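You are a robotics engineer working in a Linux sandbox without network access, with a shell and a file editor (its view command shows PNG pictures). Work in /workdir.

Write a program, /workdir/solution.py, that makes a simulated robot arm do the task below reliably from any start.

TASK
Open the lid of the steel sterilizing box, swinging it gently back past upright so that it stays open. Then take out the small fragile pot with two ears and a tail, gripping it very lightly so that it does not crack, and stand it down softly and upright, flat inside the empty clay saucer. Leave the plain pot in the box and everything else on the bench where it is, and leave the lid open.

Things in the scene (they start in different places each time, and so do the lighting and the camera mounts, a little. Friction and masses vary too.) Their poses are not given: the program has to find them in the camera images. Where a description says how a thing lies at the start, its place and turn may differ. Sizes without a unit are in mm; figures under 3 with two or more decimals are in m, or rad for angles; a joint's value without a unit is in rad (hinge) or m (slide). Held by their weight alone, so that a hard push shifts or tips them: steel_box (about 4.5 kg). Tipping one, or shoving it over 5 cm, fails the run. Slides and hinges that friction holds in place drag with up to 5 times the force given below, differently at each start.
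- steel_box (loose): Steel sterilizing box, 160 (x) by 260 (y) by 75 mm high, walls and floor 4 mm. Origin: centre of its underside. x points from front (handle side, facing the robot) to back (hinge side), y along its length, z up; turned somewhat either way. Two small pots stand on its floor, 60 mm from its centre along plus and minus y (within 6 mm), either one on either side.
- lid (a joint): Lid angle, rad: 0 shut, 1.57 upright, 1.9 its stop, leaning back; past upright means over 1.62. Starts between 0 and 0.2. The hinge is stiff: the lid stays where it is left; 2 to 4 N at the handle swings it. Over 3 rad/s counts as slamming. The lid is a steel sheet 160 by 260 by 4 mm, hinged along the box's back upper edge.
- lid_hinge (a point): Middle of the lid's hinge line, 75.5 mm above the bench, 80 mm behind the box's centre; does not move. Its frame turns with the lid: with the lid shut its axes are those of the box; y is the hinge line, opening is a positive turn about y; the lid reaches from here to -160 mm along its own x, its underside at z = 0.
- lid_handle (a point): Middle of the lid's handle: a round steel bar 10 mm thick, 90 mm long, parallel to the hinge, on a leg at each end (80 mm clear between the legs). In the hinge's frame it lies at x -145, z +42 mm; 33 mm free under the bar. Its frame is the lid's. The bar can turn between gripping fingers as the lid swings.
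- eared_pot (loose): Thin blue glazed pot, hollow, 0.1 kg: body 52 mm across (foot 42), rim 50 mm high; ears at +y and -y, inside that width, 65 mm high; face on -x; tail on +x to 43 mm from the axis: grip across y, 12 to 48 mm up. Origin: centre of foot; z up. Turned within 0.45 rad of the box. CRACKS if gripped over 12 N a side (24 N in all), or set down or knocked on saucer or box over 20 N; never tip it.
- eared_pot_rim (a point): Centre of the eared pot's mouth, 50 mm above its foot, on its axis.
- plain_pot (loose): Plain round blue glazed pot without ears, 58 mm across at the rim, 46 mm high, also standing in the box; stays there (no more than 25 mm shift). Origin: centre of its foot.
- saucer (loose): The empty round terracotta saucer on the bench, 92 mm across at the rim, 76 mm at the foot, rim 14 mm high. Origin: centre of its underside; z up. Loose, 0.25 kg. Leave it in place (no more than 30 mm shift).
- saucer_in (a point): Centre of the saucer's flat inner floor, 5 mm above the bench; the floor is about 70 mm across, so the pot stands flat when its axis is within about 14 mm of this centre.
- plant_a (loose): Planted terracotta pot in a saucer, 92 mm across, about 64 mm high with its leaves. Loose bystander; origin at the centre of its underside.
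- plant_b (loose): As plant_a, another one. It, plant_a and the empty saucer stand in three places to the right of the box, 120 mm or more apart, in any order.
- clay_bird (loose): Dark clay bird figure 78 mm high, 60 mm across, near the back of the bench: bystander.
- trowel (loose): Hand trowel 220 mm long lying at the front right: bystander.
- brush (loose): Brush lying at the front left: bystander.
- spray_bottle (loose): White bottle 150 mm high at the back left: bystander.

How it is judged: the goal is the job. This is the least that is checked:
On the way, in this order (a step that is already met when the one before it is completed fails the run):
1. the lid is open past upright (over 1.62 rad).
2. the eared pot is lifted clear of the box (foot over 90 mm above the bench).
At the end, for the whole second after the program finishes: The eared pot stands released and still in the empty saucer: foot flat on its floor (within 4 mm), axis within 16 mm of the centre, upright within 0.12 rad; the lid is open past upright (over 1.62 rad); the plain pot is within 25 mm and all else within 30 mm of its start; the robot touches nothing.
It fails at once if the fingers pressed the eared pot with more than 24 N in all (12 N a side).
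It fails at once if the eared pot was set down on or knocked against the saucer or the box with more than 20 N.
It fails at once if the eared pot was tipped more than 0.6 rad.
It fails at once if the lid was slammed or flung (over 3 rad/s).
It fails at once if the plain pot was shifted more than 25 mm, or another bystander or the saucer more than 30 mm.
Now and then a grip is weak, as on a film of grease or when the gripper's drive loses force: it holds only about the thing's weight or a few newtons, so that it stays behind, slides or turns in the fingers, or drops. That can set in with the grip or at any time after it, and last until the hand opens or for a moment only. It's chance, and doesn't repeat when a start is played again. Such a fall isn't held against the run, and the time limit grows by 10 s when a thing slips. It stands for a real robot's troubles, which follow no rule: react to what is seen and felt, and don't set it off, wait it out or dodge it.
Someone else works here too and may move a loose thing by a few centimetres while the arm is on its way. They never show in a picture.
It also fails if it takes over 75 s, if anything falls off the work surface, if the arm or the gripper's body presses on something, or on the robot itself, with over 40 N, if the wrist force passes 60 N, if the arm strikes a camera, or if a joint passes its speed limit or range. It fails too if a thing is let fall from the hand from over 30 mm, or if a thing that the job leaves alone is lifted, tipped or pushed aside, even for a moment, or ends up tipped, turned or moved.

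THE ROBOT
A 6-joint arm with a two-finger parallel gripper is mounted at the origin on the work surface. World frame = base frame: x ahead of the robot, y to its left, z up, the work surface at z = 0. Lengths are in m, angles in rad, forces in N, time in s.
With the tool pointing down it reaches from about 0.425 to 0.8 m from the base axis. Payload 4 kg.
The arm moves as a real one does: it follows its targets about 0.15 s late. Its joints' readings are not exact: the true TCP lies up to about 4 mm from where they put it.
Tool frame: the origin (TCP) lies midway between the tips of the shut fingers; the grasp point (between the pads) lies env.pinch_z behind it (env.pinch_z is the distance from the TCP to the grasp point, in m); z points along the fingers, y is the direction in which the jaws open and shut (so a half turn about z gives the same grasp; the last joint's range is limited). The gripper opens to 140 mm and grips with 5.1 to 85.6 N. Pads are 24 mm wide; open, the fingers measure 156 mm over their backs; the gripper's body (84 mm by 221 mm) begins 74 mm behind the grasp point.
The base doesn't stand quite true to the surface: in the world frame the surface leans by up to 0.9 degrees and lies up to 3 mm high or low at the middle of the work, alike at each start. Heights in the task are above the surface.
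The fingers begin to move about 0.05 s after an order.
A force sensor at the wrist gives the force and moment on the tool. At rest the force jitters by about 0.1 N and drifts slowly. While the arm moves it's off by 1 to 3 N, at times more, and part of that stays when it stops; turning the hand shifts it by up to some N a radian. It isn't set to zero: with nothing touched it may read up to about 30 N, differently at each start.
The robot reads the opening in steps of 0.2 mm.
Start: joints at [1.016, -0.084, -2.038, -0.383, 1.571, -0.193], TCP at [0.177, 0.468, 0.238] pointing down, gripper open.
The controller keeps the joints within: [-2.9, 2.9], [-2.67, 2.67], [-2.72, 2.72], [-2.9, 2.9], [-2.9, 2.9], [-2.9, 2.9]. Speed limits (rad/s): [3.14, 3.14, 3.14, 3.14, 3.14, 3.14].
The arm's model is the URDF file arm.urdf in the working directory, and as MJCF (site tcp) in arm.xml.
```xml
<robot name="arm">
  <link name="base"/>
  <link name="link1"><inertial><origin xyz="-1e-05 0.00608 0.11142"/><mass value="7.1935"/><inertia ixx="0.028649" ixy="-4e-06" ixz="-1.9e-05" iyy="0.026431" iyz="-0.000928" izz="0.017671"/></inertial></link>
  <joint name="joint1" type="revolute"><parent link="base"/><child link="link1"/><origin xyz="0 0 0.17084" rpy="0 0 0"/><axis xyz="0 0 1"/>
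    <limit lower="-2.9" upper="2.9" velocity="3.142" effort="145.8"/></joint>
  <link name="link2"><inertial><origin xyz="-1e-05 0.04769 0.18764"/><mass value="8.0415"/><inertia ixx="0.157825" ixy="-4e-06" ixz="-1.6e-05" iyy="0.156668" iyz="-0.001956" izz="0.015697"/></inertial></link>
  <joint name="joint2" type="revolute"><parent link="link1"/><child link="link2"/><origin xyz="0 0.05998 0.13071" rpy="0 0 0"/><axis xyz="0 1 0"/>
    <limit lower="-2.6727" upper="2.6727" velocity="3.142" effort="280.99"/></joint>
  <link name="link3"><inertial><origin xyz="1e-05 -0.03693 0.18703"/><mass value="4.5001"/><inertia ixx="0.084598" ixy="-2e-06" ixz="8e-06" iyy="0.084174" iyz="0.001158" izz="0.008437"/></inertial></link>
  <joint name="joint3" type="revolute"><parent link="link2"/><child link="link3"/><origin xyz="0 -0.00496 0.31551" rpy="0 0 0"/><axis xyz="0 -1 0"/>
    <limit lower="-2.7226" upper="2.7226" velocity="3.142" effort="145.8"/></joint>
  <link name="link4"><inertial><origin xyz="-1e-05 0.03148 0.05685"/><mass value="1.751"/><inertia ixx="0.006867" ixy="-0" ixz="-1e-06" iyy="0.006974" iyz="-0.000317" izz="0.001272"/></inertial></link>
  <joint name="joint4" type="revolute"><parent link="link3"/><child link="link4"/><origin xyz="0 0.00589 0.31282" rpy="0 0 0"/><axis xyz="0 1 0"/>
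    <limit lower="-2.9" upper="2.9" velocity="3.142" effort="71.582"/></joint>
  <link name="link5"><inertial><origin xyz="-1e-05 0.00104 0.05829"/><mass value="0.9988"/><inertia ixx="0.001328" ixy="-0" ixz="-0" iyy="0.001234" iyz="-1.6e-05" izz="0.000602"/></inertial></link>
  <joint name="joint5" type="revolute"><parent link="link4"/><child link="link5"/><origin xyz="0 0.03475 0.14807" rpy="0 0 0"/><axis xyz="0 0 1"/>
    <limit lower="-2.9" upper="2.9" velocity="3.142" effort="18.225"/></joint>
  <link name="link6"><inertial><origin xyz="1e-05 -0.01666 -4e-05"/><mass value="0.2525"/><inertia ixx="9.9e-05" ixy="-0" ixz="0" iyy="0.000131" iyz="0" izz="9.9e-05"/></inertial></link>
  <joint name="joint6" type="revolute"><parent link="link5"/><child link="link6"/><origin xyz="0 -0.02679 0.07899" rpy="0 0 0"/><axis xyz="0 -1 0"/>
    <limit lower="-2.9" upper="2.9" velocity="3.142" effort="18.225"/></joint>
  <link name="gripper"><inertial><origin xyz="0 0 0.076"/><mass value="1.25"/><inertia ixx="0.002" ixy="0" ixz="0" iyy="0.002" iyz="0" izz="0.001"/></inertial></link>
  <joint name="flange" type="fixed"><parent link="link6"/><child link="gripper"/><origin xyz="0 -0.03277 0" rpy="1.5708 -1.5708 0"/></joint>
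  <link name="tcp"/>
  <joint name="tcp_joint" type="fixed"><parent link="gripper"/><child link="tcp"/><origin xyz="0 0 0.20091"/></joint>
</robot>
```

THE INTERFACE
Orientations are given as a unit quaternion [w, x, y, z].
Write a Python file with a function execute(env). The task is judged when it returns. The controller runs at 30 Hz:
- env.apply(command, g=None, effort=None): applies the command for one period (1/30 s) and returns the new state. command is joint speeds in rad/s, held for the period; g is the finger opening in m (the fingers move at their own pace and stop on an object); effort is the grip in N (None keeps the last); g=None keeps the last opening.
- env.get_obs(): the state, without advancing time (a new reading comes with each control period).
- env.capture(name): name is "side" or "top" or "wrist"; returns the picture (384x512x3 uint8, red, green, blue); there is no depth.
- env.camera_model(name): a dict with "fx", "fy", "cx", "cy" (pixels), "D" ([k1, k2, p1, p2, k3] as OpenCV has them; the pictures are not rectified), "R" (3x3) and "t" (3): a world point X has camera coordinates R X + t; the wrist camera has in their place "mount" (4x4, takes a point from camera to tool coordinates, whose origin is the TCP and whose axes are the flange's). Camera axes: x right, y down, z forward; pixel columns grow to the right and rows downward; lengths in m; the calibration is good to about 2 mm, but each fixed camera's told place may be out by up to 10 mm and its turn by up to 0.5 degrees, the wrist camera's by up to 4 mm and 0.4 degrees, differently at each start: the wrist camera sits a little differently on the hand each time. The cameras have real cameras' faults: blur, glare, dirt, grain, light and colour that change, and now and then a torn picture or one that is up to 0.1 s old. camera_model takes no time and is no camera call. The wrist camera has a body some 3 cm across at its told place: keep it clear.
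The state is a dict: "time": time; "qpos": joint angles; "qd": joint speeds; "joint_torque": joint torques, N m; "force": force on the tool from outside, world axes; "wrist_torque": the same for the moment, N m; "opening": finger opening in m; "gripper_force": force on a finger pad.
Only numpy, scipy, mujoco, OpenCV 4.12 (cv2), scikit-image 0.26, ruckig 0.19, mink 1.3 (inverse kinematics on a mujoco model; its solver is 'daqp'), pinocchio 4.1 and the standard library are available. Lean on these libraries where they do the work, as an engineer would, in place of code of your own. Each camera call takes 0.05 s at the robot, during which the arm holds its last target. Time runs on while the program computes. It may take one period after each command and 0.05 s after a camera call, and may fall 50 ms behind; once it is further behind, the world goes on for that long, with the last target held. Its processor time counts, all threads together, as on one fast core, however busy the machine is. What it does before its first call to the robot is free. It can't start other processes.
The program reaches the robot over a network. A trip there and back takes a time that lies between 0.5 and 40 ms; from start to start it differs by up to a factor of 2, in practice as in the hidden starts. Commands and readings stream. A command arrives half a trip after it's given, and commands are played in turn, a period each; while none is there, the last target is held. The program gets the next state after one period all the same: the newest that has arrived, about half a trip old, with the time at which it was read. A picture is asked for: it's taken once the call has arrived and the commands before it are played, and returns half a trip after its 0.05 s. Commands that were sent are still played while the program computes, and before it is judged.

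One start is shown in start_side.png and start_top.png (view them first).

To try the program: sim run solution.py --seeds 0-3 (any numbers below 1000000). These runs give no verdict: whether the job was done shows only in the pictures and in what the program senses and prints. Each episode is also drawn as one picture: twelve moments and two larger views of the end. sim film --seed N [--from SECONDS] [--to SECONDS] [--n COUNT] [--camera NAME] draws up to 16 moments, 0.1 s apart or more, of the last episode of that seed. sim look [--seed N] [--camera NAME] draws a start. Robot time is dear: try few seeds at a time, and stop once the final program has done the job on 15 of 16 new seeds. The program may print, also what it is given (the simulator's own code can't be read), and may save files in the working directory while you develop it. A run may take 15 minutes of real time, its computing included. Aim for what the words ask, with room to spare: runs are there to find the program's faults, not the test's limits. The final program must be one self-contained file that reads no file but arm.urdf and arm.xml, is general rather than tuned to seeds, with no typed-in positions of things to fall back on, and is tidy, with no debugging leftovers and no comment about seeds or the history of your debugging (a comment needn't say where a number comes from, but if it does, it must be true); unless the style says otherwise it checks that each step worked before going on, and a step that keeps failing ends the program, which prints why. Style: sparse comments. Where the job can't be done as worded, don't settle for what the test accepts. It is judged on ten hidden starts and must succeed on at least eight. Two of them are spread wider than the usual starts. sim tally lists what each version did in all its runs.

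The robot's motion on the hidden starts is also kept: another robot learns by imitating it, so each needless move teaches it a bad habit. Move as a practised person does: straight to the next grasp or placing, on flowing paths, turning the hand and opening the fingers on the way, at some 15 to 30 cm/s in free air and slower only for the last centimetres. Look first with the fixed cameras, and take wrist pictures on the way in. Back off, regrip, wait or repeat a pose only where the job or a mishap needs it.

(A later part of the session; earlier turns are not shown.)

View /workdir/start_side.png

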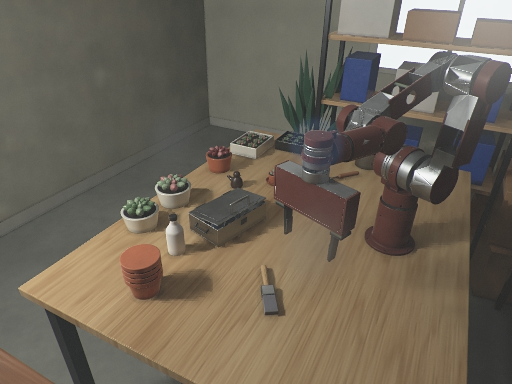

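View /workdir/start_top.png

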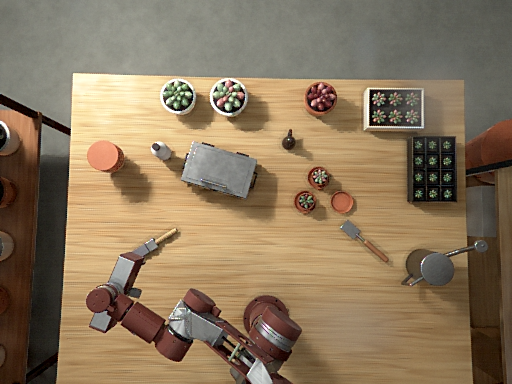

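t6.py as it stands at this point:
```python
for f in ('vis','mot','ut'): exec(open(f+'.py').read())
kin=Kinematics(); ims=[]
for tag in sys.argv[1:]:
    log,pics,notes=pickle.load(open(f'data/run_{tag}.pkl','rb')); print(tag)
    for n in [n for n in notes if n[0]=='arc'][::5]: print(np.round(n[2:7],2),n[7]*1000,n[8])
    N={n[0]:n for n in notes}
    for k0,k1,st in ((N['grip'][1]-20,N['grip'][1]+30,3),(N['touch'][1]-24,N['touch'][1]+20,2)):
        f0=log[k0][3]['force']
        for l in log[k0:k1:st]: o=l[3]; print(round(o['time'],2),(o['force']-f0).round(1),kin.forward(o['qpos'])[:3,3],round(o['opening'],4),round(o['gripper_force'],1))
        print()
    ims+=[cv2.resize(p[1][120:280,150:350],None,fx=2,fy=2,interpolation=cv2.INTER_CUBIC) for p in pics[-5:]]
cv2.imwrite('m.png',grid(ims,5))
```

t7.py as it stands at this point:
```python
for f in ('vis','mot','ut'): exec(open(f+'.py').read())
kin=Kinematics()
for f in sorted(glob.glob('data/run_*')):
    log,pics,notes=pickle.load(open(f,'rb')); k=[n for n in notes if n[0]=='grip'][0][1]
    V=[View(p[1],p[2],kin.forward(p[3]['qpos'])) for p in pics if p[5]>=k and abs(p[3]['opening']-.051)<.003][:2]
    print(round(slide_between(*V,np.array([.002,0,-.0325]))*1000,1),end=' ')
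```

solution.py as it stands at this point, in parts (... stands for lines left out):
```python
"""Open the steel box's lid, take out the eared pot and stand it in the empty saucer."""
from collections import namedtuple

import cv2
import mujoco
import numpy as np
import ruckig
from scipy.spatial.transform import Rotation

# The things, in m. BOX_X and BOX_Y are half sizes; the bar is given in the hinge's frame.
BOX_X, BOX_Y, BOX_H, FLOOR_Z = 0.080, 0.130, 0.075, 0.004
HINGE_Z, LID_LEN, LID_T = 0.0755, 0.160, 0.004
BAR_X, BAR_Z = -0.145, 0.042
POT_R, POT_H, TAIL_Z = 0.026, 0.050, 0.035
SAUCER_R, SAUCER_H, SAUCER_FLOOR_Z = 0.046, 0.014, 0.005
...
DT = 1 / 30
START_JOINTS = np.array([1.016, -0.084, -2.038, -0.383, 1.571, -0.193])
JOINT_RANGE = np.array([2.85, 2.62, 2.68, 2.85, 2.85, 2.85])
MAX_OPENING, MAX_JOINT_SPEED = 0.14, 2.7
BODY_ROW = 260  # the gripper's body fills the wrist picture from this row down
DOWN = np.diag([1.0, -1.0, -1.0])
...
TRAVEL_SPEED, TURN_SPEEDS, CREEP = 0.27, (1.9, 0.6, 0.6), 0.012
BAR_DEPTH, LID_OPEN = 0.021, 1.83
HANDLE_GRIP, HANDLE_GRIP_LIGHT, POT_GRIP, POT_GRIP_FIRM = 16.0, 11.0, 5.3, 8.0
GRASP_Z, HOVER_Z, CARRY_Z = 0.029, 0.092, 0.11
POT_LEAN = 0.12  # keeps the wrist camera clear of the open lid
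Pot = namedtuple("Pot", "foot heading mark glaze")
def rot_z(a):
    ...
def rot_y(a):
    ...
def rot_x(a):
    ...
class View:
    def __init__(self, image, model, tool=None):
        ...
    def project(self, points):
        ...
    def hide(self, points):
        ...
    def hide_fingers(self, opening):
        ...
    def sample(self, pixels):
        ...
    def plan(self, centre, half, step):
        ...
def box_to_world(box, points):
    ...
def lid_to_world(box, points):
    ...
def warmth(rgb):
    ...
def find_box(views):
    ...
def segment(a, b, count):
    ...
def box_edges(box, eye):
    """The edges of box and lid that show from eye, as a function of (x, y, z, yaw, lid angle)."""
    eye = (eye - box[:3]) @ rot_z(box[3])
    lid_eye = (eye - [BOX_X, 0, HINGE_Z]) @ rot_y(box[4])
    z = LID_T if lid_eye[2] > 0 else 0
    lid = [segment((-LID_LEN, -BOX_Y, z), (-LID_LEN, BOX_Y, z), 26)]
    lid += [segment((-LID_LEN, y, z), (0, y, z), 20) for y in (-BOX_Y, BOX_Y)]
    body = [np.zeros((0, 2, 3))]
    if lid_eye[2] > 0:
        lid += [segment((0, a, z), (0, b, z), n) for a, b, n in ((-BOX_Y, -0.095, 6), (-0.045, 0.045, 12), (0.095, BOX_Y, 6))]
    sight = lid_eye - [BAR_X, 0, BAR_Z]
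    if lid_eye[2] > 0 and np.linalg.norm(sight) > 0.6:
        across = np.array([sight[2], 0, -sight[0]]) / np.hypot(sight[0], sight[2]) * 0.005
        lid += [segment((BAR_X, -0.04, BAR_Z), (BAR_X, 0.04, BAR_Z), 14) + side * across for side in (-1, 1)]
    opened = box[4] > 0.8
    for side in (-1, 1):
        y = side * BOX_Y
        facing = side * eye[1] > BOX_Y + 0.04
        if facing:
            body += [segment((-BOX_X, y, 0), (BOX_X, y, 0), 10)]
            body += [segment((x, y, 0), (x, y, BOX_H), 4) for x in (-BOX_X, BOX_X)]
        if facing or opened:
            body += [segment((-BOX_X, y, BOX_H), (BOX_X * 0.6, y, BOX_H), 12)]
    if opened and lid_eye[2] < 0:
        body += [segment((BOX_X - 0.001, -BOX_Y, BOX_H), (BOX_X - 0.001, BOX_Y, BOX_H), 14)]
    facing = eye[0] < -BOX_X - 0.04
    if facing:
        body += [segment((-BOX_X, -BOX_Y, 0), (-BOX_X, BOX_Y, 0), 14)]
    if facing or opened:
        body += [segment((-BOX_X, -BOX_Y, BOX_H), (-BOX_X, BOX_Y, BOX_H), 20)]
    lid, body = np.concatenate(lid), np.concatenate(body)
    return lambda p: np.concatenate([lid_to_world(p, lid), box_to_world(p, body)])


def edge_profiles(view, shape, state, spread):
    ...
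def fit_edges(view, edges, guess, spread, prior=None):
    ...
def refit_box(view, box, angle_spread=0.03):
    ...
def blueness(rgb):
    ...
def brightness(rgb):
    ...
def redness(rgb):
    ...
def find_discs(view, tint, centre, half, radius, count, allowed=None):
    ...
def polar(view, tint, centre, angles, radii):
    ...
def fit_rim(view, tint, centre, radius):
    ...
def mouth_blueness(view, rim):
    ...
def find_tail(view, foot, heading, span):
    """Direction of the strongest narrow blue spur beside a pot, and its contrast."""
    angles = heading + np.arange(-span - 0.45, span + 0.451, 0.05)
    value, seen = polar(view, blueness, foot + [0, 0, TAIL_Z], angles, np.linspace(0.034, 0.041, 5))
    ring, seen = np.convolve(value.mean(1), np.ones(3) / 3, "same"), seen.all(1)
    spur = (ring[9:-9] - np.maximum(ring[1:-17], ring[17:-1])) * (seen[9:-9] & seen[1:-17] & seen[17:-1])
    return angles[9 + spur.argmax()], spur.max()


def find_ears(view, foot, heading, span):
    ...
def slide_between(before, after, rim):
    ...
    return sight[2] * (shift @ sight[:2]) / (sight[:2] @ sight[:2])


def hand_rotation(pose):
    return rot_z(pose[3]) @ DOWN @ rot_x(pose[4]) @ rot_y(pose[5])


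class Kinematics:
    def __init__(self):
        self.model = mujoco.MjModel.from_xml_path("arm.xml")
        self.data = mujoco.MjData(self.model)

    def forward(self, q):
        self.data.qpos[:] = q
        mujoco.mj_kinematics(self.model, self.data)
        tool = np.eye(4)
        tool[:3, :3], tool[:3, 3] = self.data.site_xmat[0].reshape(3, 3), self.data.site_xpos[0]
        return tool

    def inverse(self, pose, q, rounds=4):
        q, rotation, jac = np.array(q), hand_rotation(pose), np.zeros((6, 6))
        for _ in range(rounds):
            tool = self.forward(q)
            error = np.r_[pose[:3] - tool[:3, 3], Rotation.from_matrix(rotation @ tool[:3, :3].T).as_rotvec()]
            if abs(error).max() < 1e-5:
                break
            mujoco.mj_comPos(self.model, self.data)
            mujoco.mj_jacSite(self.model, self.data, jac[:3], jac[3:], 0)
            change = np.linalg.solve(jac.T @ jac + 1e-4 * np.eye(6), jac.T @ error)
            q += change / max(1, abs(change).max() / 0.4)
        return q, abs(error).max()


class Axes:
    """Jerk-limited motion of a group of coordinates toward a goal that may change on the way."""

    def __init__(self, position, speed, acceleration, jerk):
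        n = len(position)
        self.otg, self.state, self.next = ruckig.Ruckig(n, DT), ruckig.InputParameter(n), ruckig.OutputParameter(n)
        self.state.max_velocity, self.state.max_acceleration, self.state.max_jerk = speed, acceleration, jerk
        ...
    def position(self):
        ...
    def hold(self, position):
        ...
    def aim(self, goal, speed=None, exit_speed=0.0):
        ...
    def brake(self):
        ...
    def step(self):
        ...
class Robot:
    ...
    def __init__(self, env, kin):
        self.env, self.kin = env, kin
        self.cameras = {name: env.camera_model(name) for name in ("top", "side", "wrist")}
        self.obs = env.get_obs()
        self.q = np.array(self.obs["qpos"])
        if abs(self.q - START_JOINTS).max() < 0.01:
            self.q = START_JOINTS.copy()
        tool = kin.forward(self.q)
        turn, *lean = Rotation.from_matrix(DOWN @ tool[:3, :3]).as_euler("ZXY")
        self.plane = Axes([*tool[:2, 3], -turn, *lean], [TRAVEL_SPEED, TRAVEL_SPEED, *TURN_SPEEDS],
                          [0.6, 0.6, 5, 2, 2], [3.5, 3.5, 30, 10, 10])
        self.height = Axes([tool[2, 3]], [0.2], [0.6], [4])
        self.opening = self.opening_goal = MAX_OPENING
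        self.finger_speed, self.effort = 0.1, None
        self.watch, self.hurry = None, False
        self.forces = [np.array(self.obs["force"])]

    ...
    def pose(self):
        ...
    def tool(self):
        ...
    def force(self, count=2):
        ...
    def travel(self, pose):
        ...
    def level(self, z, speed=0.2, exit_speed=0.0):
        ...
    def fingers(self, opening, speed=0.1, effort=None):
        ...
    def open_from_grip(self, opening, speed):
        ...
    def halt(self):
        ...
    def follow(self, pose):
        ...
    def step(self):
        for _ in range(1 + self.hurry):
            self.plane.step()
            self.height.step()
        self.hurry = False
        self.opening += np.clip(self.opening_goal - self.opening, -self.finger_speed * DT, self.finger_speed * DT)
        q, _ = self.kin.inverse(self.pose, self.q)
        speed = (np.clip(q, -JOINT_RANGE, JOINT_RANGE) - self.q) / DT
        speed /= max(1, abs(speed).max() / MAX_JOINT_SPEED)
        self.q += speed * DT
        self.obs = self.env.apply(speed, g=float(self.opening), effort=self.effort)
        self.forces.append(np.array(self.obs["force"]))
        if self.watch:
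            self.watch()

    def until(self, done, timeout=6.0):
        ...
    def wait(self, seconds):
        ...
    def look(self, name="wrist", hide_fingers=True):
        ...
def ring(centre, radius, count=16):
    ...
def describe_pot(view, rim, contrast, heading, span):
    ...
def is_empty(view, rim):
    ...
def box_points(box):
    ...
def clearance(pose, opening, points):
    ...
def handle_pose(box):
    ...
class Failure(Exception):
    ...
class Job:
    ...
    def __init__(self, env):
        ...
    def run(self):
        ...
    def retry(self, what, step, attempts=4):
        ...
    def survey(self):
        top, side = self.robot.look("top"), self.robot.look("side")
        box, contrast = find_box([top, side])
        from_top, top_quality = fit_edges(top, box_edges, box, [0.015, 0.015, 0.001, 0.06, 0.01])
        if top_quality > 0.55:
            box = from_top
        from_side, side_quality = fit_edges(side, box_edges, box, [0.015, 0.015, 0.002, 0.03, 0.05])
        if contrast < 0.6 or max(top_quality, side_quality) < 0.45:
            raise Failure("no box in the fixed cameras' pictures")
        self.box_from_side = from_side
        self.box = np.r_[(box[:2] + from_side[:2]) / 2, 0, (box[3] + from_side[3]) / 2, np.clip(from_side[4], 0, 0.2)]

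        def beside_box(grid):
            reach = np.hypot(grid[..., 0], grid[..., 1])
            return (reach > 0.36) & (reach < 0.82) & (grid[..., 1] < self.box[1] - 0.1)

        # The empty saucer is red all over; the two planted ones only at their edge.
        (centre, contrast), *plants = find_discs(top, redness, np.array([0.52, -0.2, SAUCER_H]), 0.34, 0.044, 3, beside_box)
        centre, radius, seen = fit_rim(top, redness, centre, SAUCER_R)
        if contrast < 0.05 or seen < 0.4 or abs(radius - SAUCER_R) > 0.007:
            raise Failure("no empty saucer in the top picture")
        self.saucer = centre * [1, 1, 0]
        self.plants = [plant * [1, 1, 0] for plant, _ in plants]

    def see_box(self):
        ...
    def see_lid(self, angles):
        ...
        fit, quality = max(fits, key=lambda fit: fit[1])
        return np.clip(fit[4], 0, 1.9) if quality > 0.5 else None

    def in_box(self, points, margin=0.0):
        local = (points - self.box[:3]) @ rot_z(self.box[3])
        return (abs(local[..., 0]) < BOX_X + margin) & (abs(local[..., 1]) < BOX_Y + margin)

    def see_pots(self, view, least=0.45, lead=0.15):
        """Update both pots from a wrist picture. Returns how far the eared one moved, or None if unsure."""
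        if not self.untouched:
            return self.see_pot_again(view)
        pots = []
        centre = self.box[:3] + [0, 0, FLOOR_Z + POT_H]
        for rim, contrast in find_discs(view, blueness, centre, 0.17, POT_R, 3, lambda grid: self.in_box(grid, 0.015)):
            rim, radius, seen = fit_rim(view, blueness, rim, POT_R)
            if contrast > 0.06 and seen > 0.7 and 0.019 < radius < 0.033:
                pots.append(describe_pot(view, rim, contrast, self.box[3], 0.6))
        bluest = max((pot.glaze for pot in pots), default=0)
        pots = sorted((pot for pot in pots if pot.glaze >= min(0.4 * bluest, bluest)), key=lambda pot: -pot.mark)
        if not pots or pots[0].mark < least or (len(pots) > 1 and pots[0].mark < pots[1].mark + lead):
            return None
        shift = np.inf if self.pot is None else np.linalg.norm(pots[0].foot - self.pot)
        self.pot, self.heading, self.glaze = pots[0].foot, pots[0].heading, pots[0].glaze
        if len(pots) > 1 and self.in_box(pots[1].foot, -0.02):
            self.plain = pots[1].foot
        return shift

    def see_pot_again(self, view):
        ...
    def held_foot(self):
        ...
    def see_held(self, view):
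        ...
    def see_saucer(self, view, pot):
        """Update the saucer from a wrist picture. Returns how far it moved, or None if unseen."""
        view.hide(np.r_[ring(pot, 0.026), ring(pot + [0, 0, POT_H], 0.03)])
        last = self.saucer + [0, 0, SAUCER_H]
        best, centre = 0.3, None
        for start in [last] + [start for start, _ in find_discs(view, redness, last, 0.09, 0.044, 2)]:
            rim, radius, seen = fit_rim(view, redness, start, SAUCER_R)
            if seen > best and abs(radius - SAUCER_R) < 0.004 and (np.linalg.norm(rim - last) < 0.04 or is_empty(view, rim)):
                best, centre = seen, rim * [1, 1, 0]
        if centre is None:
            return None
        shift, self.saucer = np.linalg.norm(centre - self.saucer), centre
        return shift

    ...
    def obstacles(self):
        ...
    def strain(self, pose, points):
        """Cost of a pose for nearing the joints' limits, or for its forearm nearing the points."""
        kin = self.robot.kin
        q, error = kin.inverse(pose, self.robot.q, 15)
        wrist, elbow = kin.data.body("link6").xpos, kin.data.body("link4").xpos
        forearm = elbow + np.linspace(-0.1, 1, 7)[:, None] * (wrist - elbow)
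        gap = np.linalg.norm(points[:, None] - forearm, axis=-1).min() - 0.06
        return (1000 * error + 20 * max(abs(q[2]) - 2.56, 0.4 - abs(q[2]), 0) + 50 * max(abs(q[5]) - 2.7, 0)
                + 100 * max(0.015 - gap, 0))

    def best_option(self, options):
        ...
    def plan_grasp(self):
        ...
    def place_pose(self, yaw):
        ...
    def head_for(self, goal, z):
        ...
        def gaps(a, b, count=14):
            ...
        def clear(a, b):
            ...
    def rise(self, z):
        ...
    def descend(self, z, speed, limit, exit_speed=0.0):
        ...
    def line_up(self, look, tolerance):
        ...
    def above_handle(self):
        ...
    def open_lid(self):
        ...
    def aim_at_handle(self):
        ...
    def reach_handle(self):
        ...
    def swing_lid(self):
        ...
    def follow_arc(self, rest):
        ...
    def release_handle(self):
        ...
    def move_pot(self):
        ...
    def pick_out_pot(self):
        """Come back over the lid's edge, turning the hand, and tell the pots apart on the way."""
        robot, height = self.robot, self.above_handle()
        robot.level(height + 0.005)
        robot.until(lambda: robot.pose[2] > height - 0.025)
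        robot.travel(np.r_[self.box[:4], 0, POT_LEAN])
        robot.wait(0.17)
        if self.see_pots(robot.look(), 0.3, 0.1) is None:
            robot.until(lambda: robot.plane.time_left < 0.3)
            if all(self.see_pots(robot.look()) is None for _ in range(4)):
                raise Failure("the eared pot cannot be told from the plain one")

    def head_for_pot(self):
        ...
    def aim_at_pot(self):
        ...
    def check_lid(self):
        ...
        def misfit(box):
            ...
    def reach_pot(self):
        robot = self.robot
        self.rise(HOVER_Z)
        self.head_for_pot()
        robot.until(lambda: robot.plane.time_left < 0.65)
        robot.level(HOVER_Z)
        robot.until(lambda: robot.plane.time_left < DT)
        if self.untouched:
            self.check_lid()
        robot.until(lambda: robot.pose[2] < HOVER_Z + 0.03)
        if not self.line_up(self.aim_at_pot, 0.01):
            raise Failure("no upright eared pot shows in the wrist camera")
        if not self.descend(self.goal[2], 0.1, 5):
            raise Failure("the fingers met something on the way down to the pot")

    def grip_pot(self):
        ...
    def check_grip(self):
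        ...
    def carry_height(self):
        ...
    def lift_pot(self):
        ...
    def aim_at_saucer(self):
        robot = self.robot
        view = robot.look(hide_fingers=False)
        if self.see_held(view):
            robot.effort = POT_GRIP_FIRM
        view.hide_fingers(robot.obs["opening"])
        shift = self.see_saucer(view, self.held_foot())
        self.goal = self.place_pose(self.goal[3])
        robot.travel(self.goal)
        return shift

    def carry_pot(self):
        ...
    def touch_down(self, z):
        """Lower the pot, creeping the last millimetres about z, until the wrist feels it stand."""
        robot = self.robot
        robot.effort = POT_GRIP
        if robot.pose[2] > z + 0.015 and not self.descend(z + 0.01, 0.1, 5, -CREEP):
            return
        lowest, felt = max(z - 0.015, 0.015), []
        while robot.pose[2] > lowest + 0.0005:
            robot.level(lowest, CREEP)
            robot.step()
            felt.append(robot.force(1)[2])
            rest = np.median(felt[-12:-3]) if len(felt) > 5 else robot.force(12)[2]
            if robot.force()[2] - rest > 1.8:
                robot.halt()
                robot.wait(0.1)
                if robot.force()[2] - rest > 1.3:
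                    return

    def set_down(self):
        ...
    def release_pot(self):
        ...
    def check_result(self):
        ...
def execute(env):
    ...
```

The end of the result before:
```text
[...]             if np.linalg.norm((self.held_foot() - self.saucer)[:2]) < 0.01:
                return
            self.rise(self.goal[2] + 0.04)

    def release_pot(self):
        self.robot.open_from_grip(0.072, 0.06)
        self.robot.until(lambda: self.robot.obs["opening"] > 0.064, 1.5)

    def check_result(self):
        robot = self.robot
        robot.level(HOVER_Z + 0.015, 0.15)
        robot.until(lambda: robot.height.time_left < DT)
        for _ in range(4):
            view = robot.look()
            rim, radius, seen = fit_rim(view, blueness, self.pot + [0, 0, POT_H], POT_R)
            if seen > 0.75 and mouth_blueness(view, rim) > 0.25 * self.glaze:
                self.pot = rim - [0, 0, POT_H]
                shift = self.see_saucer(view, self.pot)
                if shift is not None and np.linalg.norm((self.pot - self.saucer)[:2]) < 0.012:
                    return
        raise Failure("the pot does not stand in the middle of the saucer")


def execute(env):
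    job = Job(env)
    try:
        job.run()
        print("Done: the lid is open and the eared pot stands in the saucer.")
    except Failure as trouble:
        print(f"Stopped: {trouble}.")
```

```bash
cd /workdir; python - <<'E'
def sub(s,a,b):
    assert s.count(a)==1,(s.count(a),a); return s.replace(a,b)
s=open('mot.py').read()
a=s.index("class Kinematics"); b=s.index("class Axes")
s=s[:a]+'''class Kinematics:
    def __init__(self):
        model = mujoco.MjModel.from_xml_path("arm.xml")
        model.jnt_range[:] = np.c_[-JOINT_RANGE, JOINT_RANGE]
        self.config = mink.Configuration(model)
        self.task = mink.FrameTask("tcp", "site", position_cost=1.0, orientation_cost=0.5, lm_damping=0.3)
        self.limits = [mink.ConfigurationLimit(model)]

    def forward(self, q):
        self.config.update(np.array(q))
        return self.config.get_transform_frame_to_world("tcp", "site").as_matrix()

    def inverse(self, pose, q, rounds=4):
        """Joint angles near q for a hand pose, and the error that remains."""
        self.config.update(np.array(q))
        self.task.set_target(mink.SE3.from_rotation_and_translation(mink.SO3.from_matrix(hand_rotation(pose)), pose[:3]))
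        for _ in range(rounds):
            change = mink.solve_ik(self.config, [self.task], 1.0, "daqp", damping=1e-5, limits=self.limits)
            self.config.integrate_inplace(change, 1.0)
            if abs(change).max() < 1e-3:
                break
        return self.config.q, abs(self.task.compute_error(self.config)).max()


'''+s[b:]
s=sub(s,"(np.clip(q, -JOINT_RANGE, JOINT_RANGE) - self.q) / DT","(q - self.q) / DT")
s=s.replace("import mujoco\n","import mink\nimport mujoco\n")
s=sub(s,"        if abs(self.q - START_JOINTS)","        # Commands add to the arm's target, which at the start differs a little from its reading.\n        if abs(self.q - START_JOINTS)")
open('mot.py','w').write(s)
s=open('build.py').read().replace("import cv2\nimport mujoco","import cv2\nimport mink\nimport mujoco"); open('build.py','w').write(s)
s=open('vis.py').read()
s=sub(s,"        lid += [segment((0, a, z), (0, b, z), n) for a, b, n in ((-BOX_Y, -0.095, 6), (-0.045, 0.045, 12), (0.095, BOX_Y, 6))]\n",
"        between_hinges = ((-BOX_Y, -0.095, 6), (-0.045, 0.045, 12), (0.095, BOX_Y, 6))\n        lid += [segment((0, a, z), (0, b, z), count) for a, b, count in between_hinges]\n")
s=sub(s,"    ring, seen = np.convolve","    tint, seen = np.convolve").replace("(ring[9:-9] - np.maximum(ring[1:-17], ring[17:-1]))","(tint[9:-9] - np.maximum(tint[1:-17], tint[17:-1]))")
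open('vis.py','w').write(s)
s=open('job.py').read()
s=sub(s,'wrist, elbow = kin.data.body("link6").xpos, kin.data.body("link4").xpos','wrist, elbow = (kin.config.data.body(name).xpos for name in ("link6", "link4"))')
s=sub(s,"def see_pots(self, view, least=0.45, lead=0.15):","def see_pots(self, view):")
a=s.index("        if not pots or pots[0].mark < least"); b=s.index("        self.pot, self.heading, self.glaze =")
s=s[:a]+'''        if not pots:
            return None
        shift = np.inf if self.pot is None else np.linalg.norm(pots[0].foot - self.pot)
        rival = pots[1].mark if len(pots) > 1 else 0.25 if shift < 0.04 else 0.45
        if pots[0].mark < max(rival + 0.15, 0.3):
            return None
'''+s[b:]
s=sub(s,"self.see_pots(robot.look(), 0.3, 0.1)","self.see_pots(robot.look())")
s=sub(s,'''        if not self.line_up(self.aim_at_pot, 0.01):
''','''        if not self.line_up(self.aim_at_pot, 0.01):
            if self.untouched:
                self.pot = None
''')
s=sub(s,'''        robot.effort = POT_GRIP
        if robot.pose[2] > z + 0.015 and not self.descend(z + 0.01, 0.1, 5, -CREEP):
            return
''','''        robot.effort, rest = POT_GRIP, robot.force(12)[2]
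        if robot.pose[2] > z + 0.015 and not self.descend(z + 0.01, 0.1, 5, -CREEP):
            robot.wait(0.15)
            if robot.force(3)[2] - rest > 3.5:
                return
''')
s=sub(s,'''            if seen > best and abs(radius - SAUCER_R) < 0.004 and (np.linalg.norm(rim - last) < 0.04 or is_empty(view, rim)):
''','''            near = np.linalg.norm(rim - last) < 0.04
            if seen > best and abs(radius - SAUCER_R) < 0.004 and (near or is_empty(view, rim)):
''')
s=sub(s,'''        (centre, contrast), *plants = find_discs(top, redness, np.array([0.52, -0.2, SAUCER_H]), 0.34, 0.044, 3, beside_box)
''','''        right_side = np.array([0.52, -0.2, SAUCER_H])
        (centre, contrast), *plants = find_discs(top, redness, right_side, 0.34, 0.044, 3, beside_box)
''')
open('job.py','w').write(s)
E
python build.py; python - <<'E'
exec(open('solution.py').read()); exec(open('ut.py').read())
kin=Kinematics()
t=time.time()
for p in ([.55,.2,.02,.3,0,.12],[.42,-.3,.02,-2.5,0,.12],[.8,.1,.25,1.4,-.15,0],[.41,.1,.02,.2,0,.12],[.9,.1,.25,1.4,0,0],[.6,-.3,.02,-1.6,0,.12]): print(kin.inverse(np.array(p),np.array([.2,.3,-2,-.7,1.57,0]),15))
print(time.time()-t)
q=kin.inverse(np.array([.8,.1,.25,1.4,-.15,0]),START_JOINTS,30)[0]; t=time.time(); print(kin.inverse(np.array([.79,.11,.25,1.5,-.15,0]),q),time.time()-t)
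for f in sorted(glob.glob('data/run_*')):
    log,pics,notes=pickle.load(open(f,'rb')); N={n[0]:n[1] for n in notes[::-1]}
    F=np.array([l[3]['force'][2] for l in log]); o=[]
    for key,back in (('swing',2),('grip',1),('touch',1)):
        if key not in N: continue
        k=[p[5] for p in pics if p[5]<N[key]-3][-back]; e=k+(14 if key=='touch' else 22)
        o.append((np.convolve(F[k:e],[.5,.5],'valid')-F[k-8:k].mean()).max())
    print(np.round(o,1),end=' ')
E
```

```text
(array([ 0.178 ,  0.7039, -2.0574, -1.3096,  1.5854, -0.1211]), np.float64(2.8231368722754524e-09))
(array([-0.7465,  0.5519, -2.1777, -1.1369,  1.4528,  1.7548]), np.float64(1.1083178354243105e-08))
(array([ 0.0144,  0.8116, -0.9021, -0.2904,  1.5433, -1.3877]), np.float64(1.9945865653570042e-08))
(array([-0.0049,  0.5881, -2.6225, -1.7573,  1.5952, -0.2035]), np.float64(7.272200688857032e-09))
(array([-0.0007,  1.0868, -0.3842,  0.0594,  1.5748, -1.4009]), np.float64(0.07071235942873534))
(array([-0.5665,  0.837 , -1.6503, -0.9782,  1.4678,  1.0303]), np.float64(2.760618691328863e-08))
0.0037415027618408203
(array([ 0.0227,  0.7749, -0.9668, -0.3203,  1.5568, -1.4783]), np.float64(1.5239919881615545e-09)) 0.0002357959747314453
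[0.1 0.7] [ 0.7  1.3 -0.4] [0.8 0.8] [0.7 0.1 1.3] [0.3 0.8 0.9] [1.1 1.1 0.1] [-0.   0.2  1.7] [1.4 0.6 1.6] [0.4 0.8] [0.4 1.2 0.3] [0.4 2.  0.3] [0.5 0.4 0.3] [ 0.1 -0.1  1.6] [0.9 0.1 0.4] [1.2 0.3 0. ] [1.2 2.  1.5] [0.9 1.6 0.3]
```

```bash
cd /workdir; cat > ends.py <<'E'
import sys,re,cv2,numpy as np
F=re.findall(r'seed (\d+) drawn, picture: (\S+)',open('out.txt').read()); T=[]
for s,f in F:
    a=cv2.imread(f); t=np.hstack([a[675+130:675+310,170:410],a[675+90:675+270,600+170:600+470]]); t=cv2.resize(t,None,fx=1.7,fy=1.7,interpolation=cv2.INTER_CUBIC); cv2.putText(t,s,(5,25),0,.9,(0,0,255),2); T.append(t)
if len(T)%2: T.append(T[0]*0)
cv2.imwrite('m.png',np.vstack([np.hstack(T[i:i+2]) for i in range(0,len(T),2)]))
E
sim run solution.py --seeds 100-107 > out.txt; grep -v -e drawn -e printed out.txt | sed 's/peaks.*limit)//'; python ends.py; sim tally | tail -2
```

View /workdir/m.png

```text
seed 100: ran (18.88 s)
  : {'wrist_N': 11.21, 'joint_speed': 0.71}
    Done: the lid is open and the eared pot stands in the saucer.
seed 101: ran (20.08 s)
  : {'wrist_N': 13.28, 'joint_speed': 0.53}
    Done: the lid is open and the eared pot stands in the saucer.
seed 102: ran (17.09 s)
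  : {'wrist_N': 12.11, 'joint_speed': 0.6}
    Done: the lid is open and the eared pot stands in the saucer.
seed 103: ran (18.44 s)
  : {'wrist_N': 14.78, 'joint_speed': 0.66}
    Done: the lid is open and the eared pot stands in the saucer.
seed 104: ran (18.41 s)
  : {'wrist_N': 11.84, 'joint_speed': 0.68}
    Done: the lid is open and the eared pot stands in the saucer.
seed 105: ran (17.77 s)
  : {'wrist_N': 16.58, 'joint_speed': 0.56}
    Done: the lid is open and the eared pot stands in the saucer.
seed 106: ran (18.29 s)
  : {'wrist_N': 14.75, 'joint_speed': 0.62}
    Done: the lid is open and the eared pot stands in the saucer.
seed 107: ran (17.96 s)
  : {'wrist_N': 12.63, 'joint_speed': 0.48}
    Done: the lid is open and the eared pot stands in the saucer.
8 run
version 10, dev.py: 3 runs, on seeds 1,7,15; peak wrist force 19 N, highest fall 59 mm, largest shift of a thing to be left alone 10 mm
version 11, solution.py as it stands: 8 runs, on seeds 100-107; peak wrist force 17 N, highest fall 0 mm, largest shift of a thing to be left alone 32 mm
```

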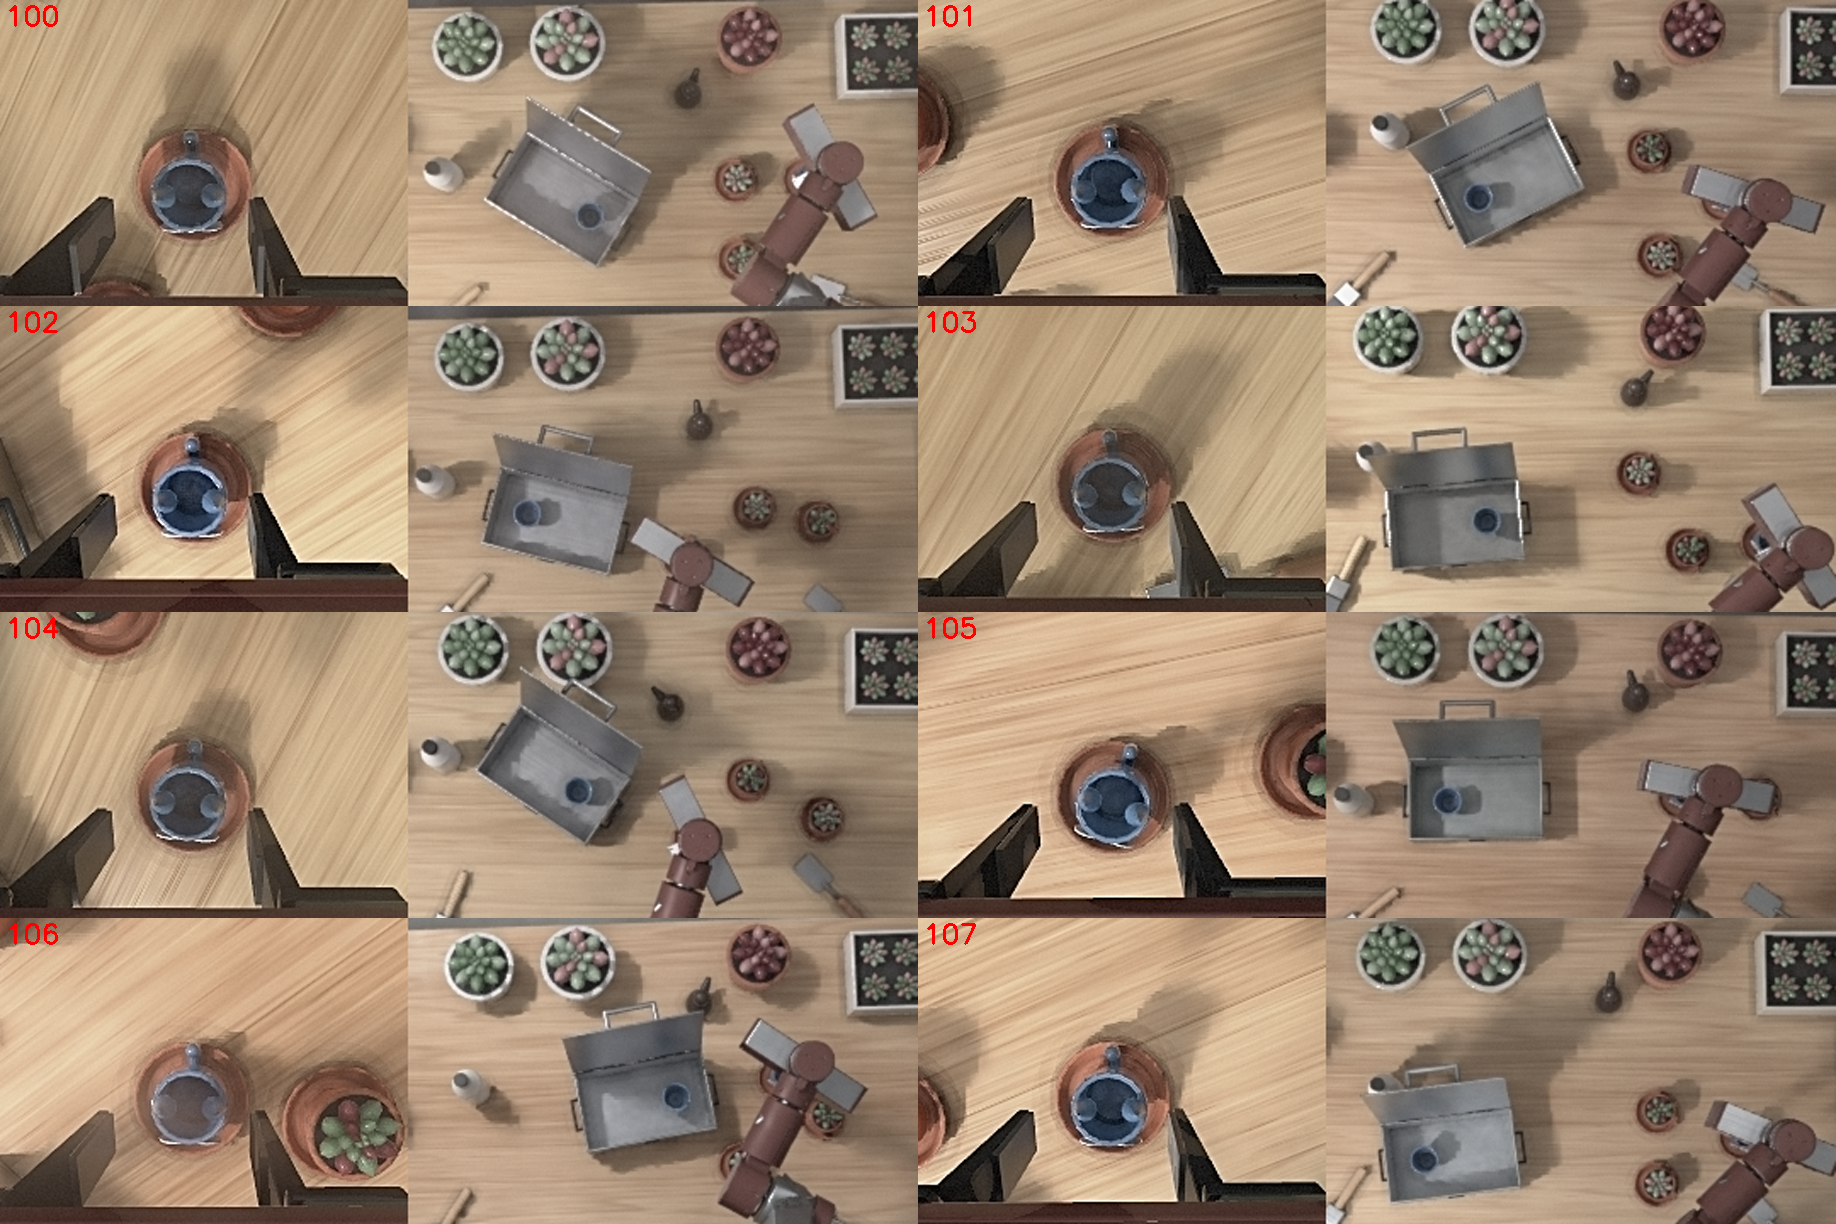

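```bash
cd /workdir; sim run dev.py --seeds 101 > out.txt; grep -e ' lid' -e 'box' -e tag -e survey out.txt; cat > t6.py <<'E'
import pickle,sys,numpy as np
np.set_printoptions(precision=1,suppress=True)
for tag in sys.argv[1:]:
    log,pics,notes=pickle.load(open(f'data/run_{tag}.pkl','rb')); print(tag)
    for n in [n for n in notes if n[0]=='arc'][::3]: print('%.2f %.2f Ft %.1f Fin %.1f want %.1f'%n[2:7],n[7]*1000,round(n[8]*1000,1),*n[9:])
E
python t6.py $(grep -o 'tag [0-9]*' out.txt | cut -c5-); sim tally | tail -2
```

```text
    0.00 survey [0.5641 0.1511 0.0001 0.4707 0.0978] 0.8158 [0.5686 0.1451 0.0002 0.4744 0.0554] 0.75 2.9036
    1.72 box [0.5678 0.1546 0.0002 0.4779 0.0271] 0.7606
    2.42 box [0.5675 0.152  0.0018 0.4779 0.0449] 0.8438
    3.27 box [0.5679 0.1518 0.0022 0.4811 0.0392] 0.8421
    6.74 lid [ 0.0079  0.0015  0.0002 -0.006   1.7794] 0.7746
    8.93 open box [0.5718 0.1532 0.0055 0.4863 1.7733] 0.7692
    Done: the lid is open and the eared pot stands in the saucer.
    tag 530745 drag 8.9 max grip 7.347870604535274
530745
0.32 0.05 Ft -0.7 Fin 6.6 want -0.0 [-0.1  0.   0.3] 9.5
0.32 0.05 Ft 1.2 Fin 1.8 want -0.1 [-0.2 -0.   0.4] 9.5
0.32 0.06 Ft 1.1 Fin 2.0 want -0.2 [-0.4 -0.1  0.4] 9.5
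0.32 0.09 Ft 6.9 Fin -5.9 want -0.7 [-0.3 -0.2  0.4] 9.5
0.33 0.14 Ft 9.2 Fin -6.5 want -1.6 [ 0.1 -0.4  0.3] 9.5
0.36 0.20 Ft 10.0 Fin -2.0 want -2.3 [ 0.2 -0.5  0.2] 9.5
0.40 0.28 Ft 9.7 Fin 6.6 want -2.9 [-0.2 -0.5  0.4] 9.5
0.47 0.36 Ft 9.2 Fin 4.0 want -3.6 [-0.8 -0.5  0.7] 9.5
0.55 0.45 Ft 9.6 Fin 4.3 want -4.3 [-1.4 -0.5  1. ] 9.5
0.64 0.54 Ft 8.9 Fin 4.3 want -5.1 [-2.  -0.5  1.4] 9.5
0.73 0.63 Ft 9.3 Fin 2.4 want -5.4 [-2.6 -0.5  1.9] 9.5
0.82 0.72 Ft 9.0 Fin -0.3 want -5.3 [-2.9 -0.5  2.3] 9.5
0.91 0.81 Ft 9.4 Fin 3.3 want -4.9 [-3.5 -0.5  3. ] 9.5
1.00 0.90 Ft 8.8 Fin 1.9 want -4.7 [-3.9 -0.5  3.6] 9.5
1.09 0.99 Ft 8.7 Fin 2.2 want -3.6 [-4.3 -0.5  4.3] 9.5
1.18 1.08 Ft 9.4 Fin 2.2 want -1.6 [-4.5 -0.5  4.8] 9.5
1.27 1.17 Ft 8.9 Fin 2.8 want 0.4 [-4.6 -0.5  5.1] 9.5
1.36 1.26 Ft 8.5 Fin 4.6 want 2.7 [-4.7 -0.5  5.4] 9.5
1.45 1.35 Ft 7.7 Fin 6.7 want 4.7 [-4.8 -0.4  5.7] 9.5
1.54 1.44 Ft 8.4 Fin 8.1 want 5.8 [-4.8 -0.4  6. ] 9.5
1.62 1.53 Ft 10.4 Fin 8.9 want 6.4 [-4.8 -0.3  6.4] 9.5
1.71 1.62 Ft 9.2 Fin 8.2 want 6.5 [-4.7 -0.3  6.6] 9.5
1.79 1.69 Ft 8.5 Fin 8.5 want 6.4 [-4.7 -0.3  6.9] 9.5
1.87 1.75 Ft 7.4 Fin 7.2 want 5.9 [-4.7 -0.3  7. ] 9.5
1.94 1.79 Ft 7.1 Fin 8.3 want 5.4 [-4.5 -0.3  7.3] 9.5
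1.99 1.82 Ft 7.0 Fin 7.4 want 5.2 [-4.4 -0.4  7.6] 9.5
2.03 1.83 Ft 7.1 Fin 7.1 want 5.1 [-4.3 -0.4  7.9] 9.5
2.05 1.83 Ft 7.5 Fin 7.0 want 5.1 [-4.2 -0.5  8.1] 9.5
version 11, solution.py as it stands: 8 runs, on seeds 100-107; peak wrist force 17 N, highest fall 0 mm, largest shift of a thing to be left alone 32 mm
version 12, dev.py: 1 runs, on seeds 101; peak wrist force 13 N, highest fall 0 mm, largest shift of a thing to be left alone 37 mm
```

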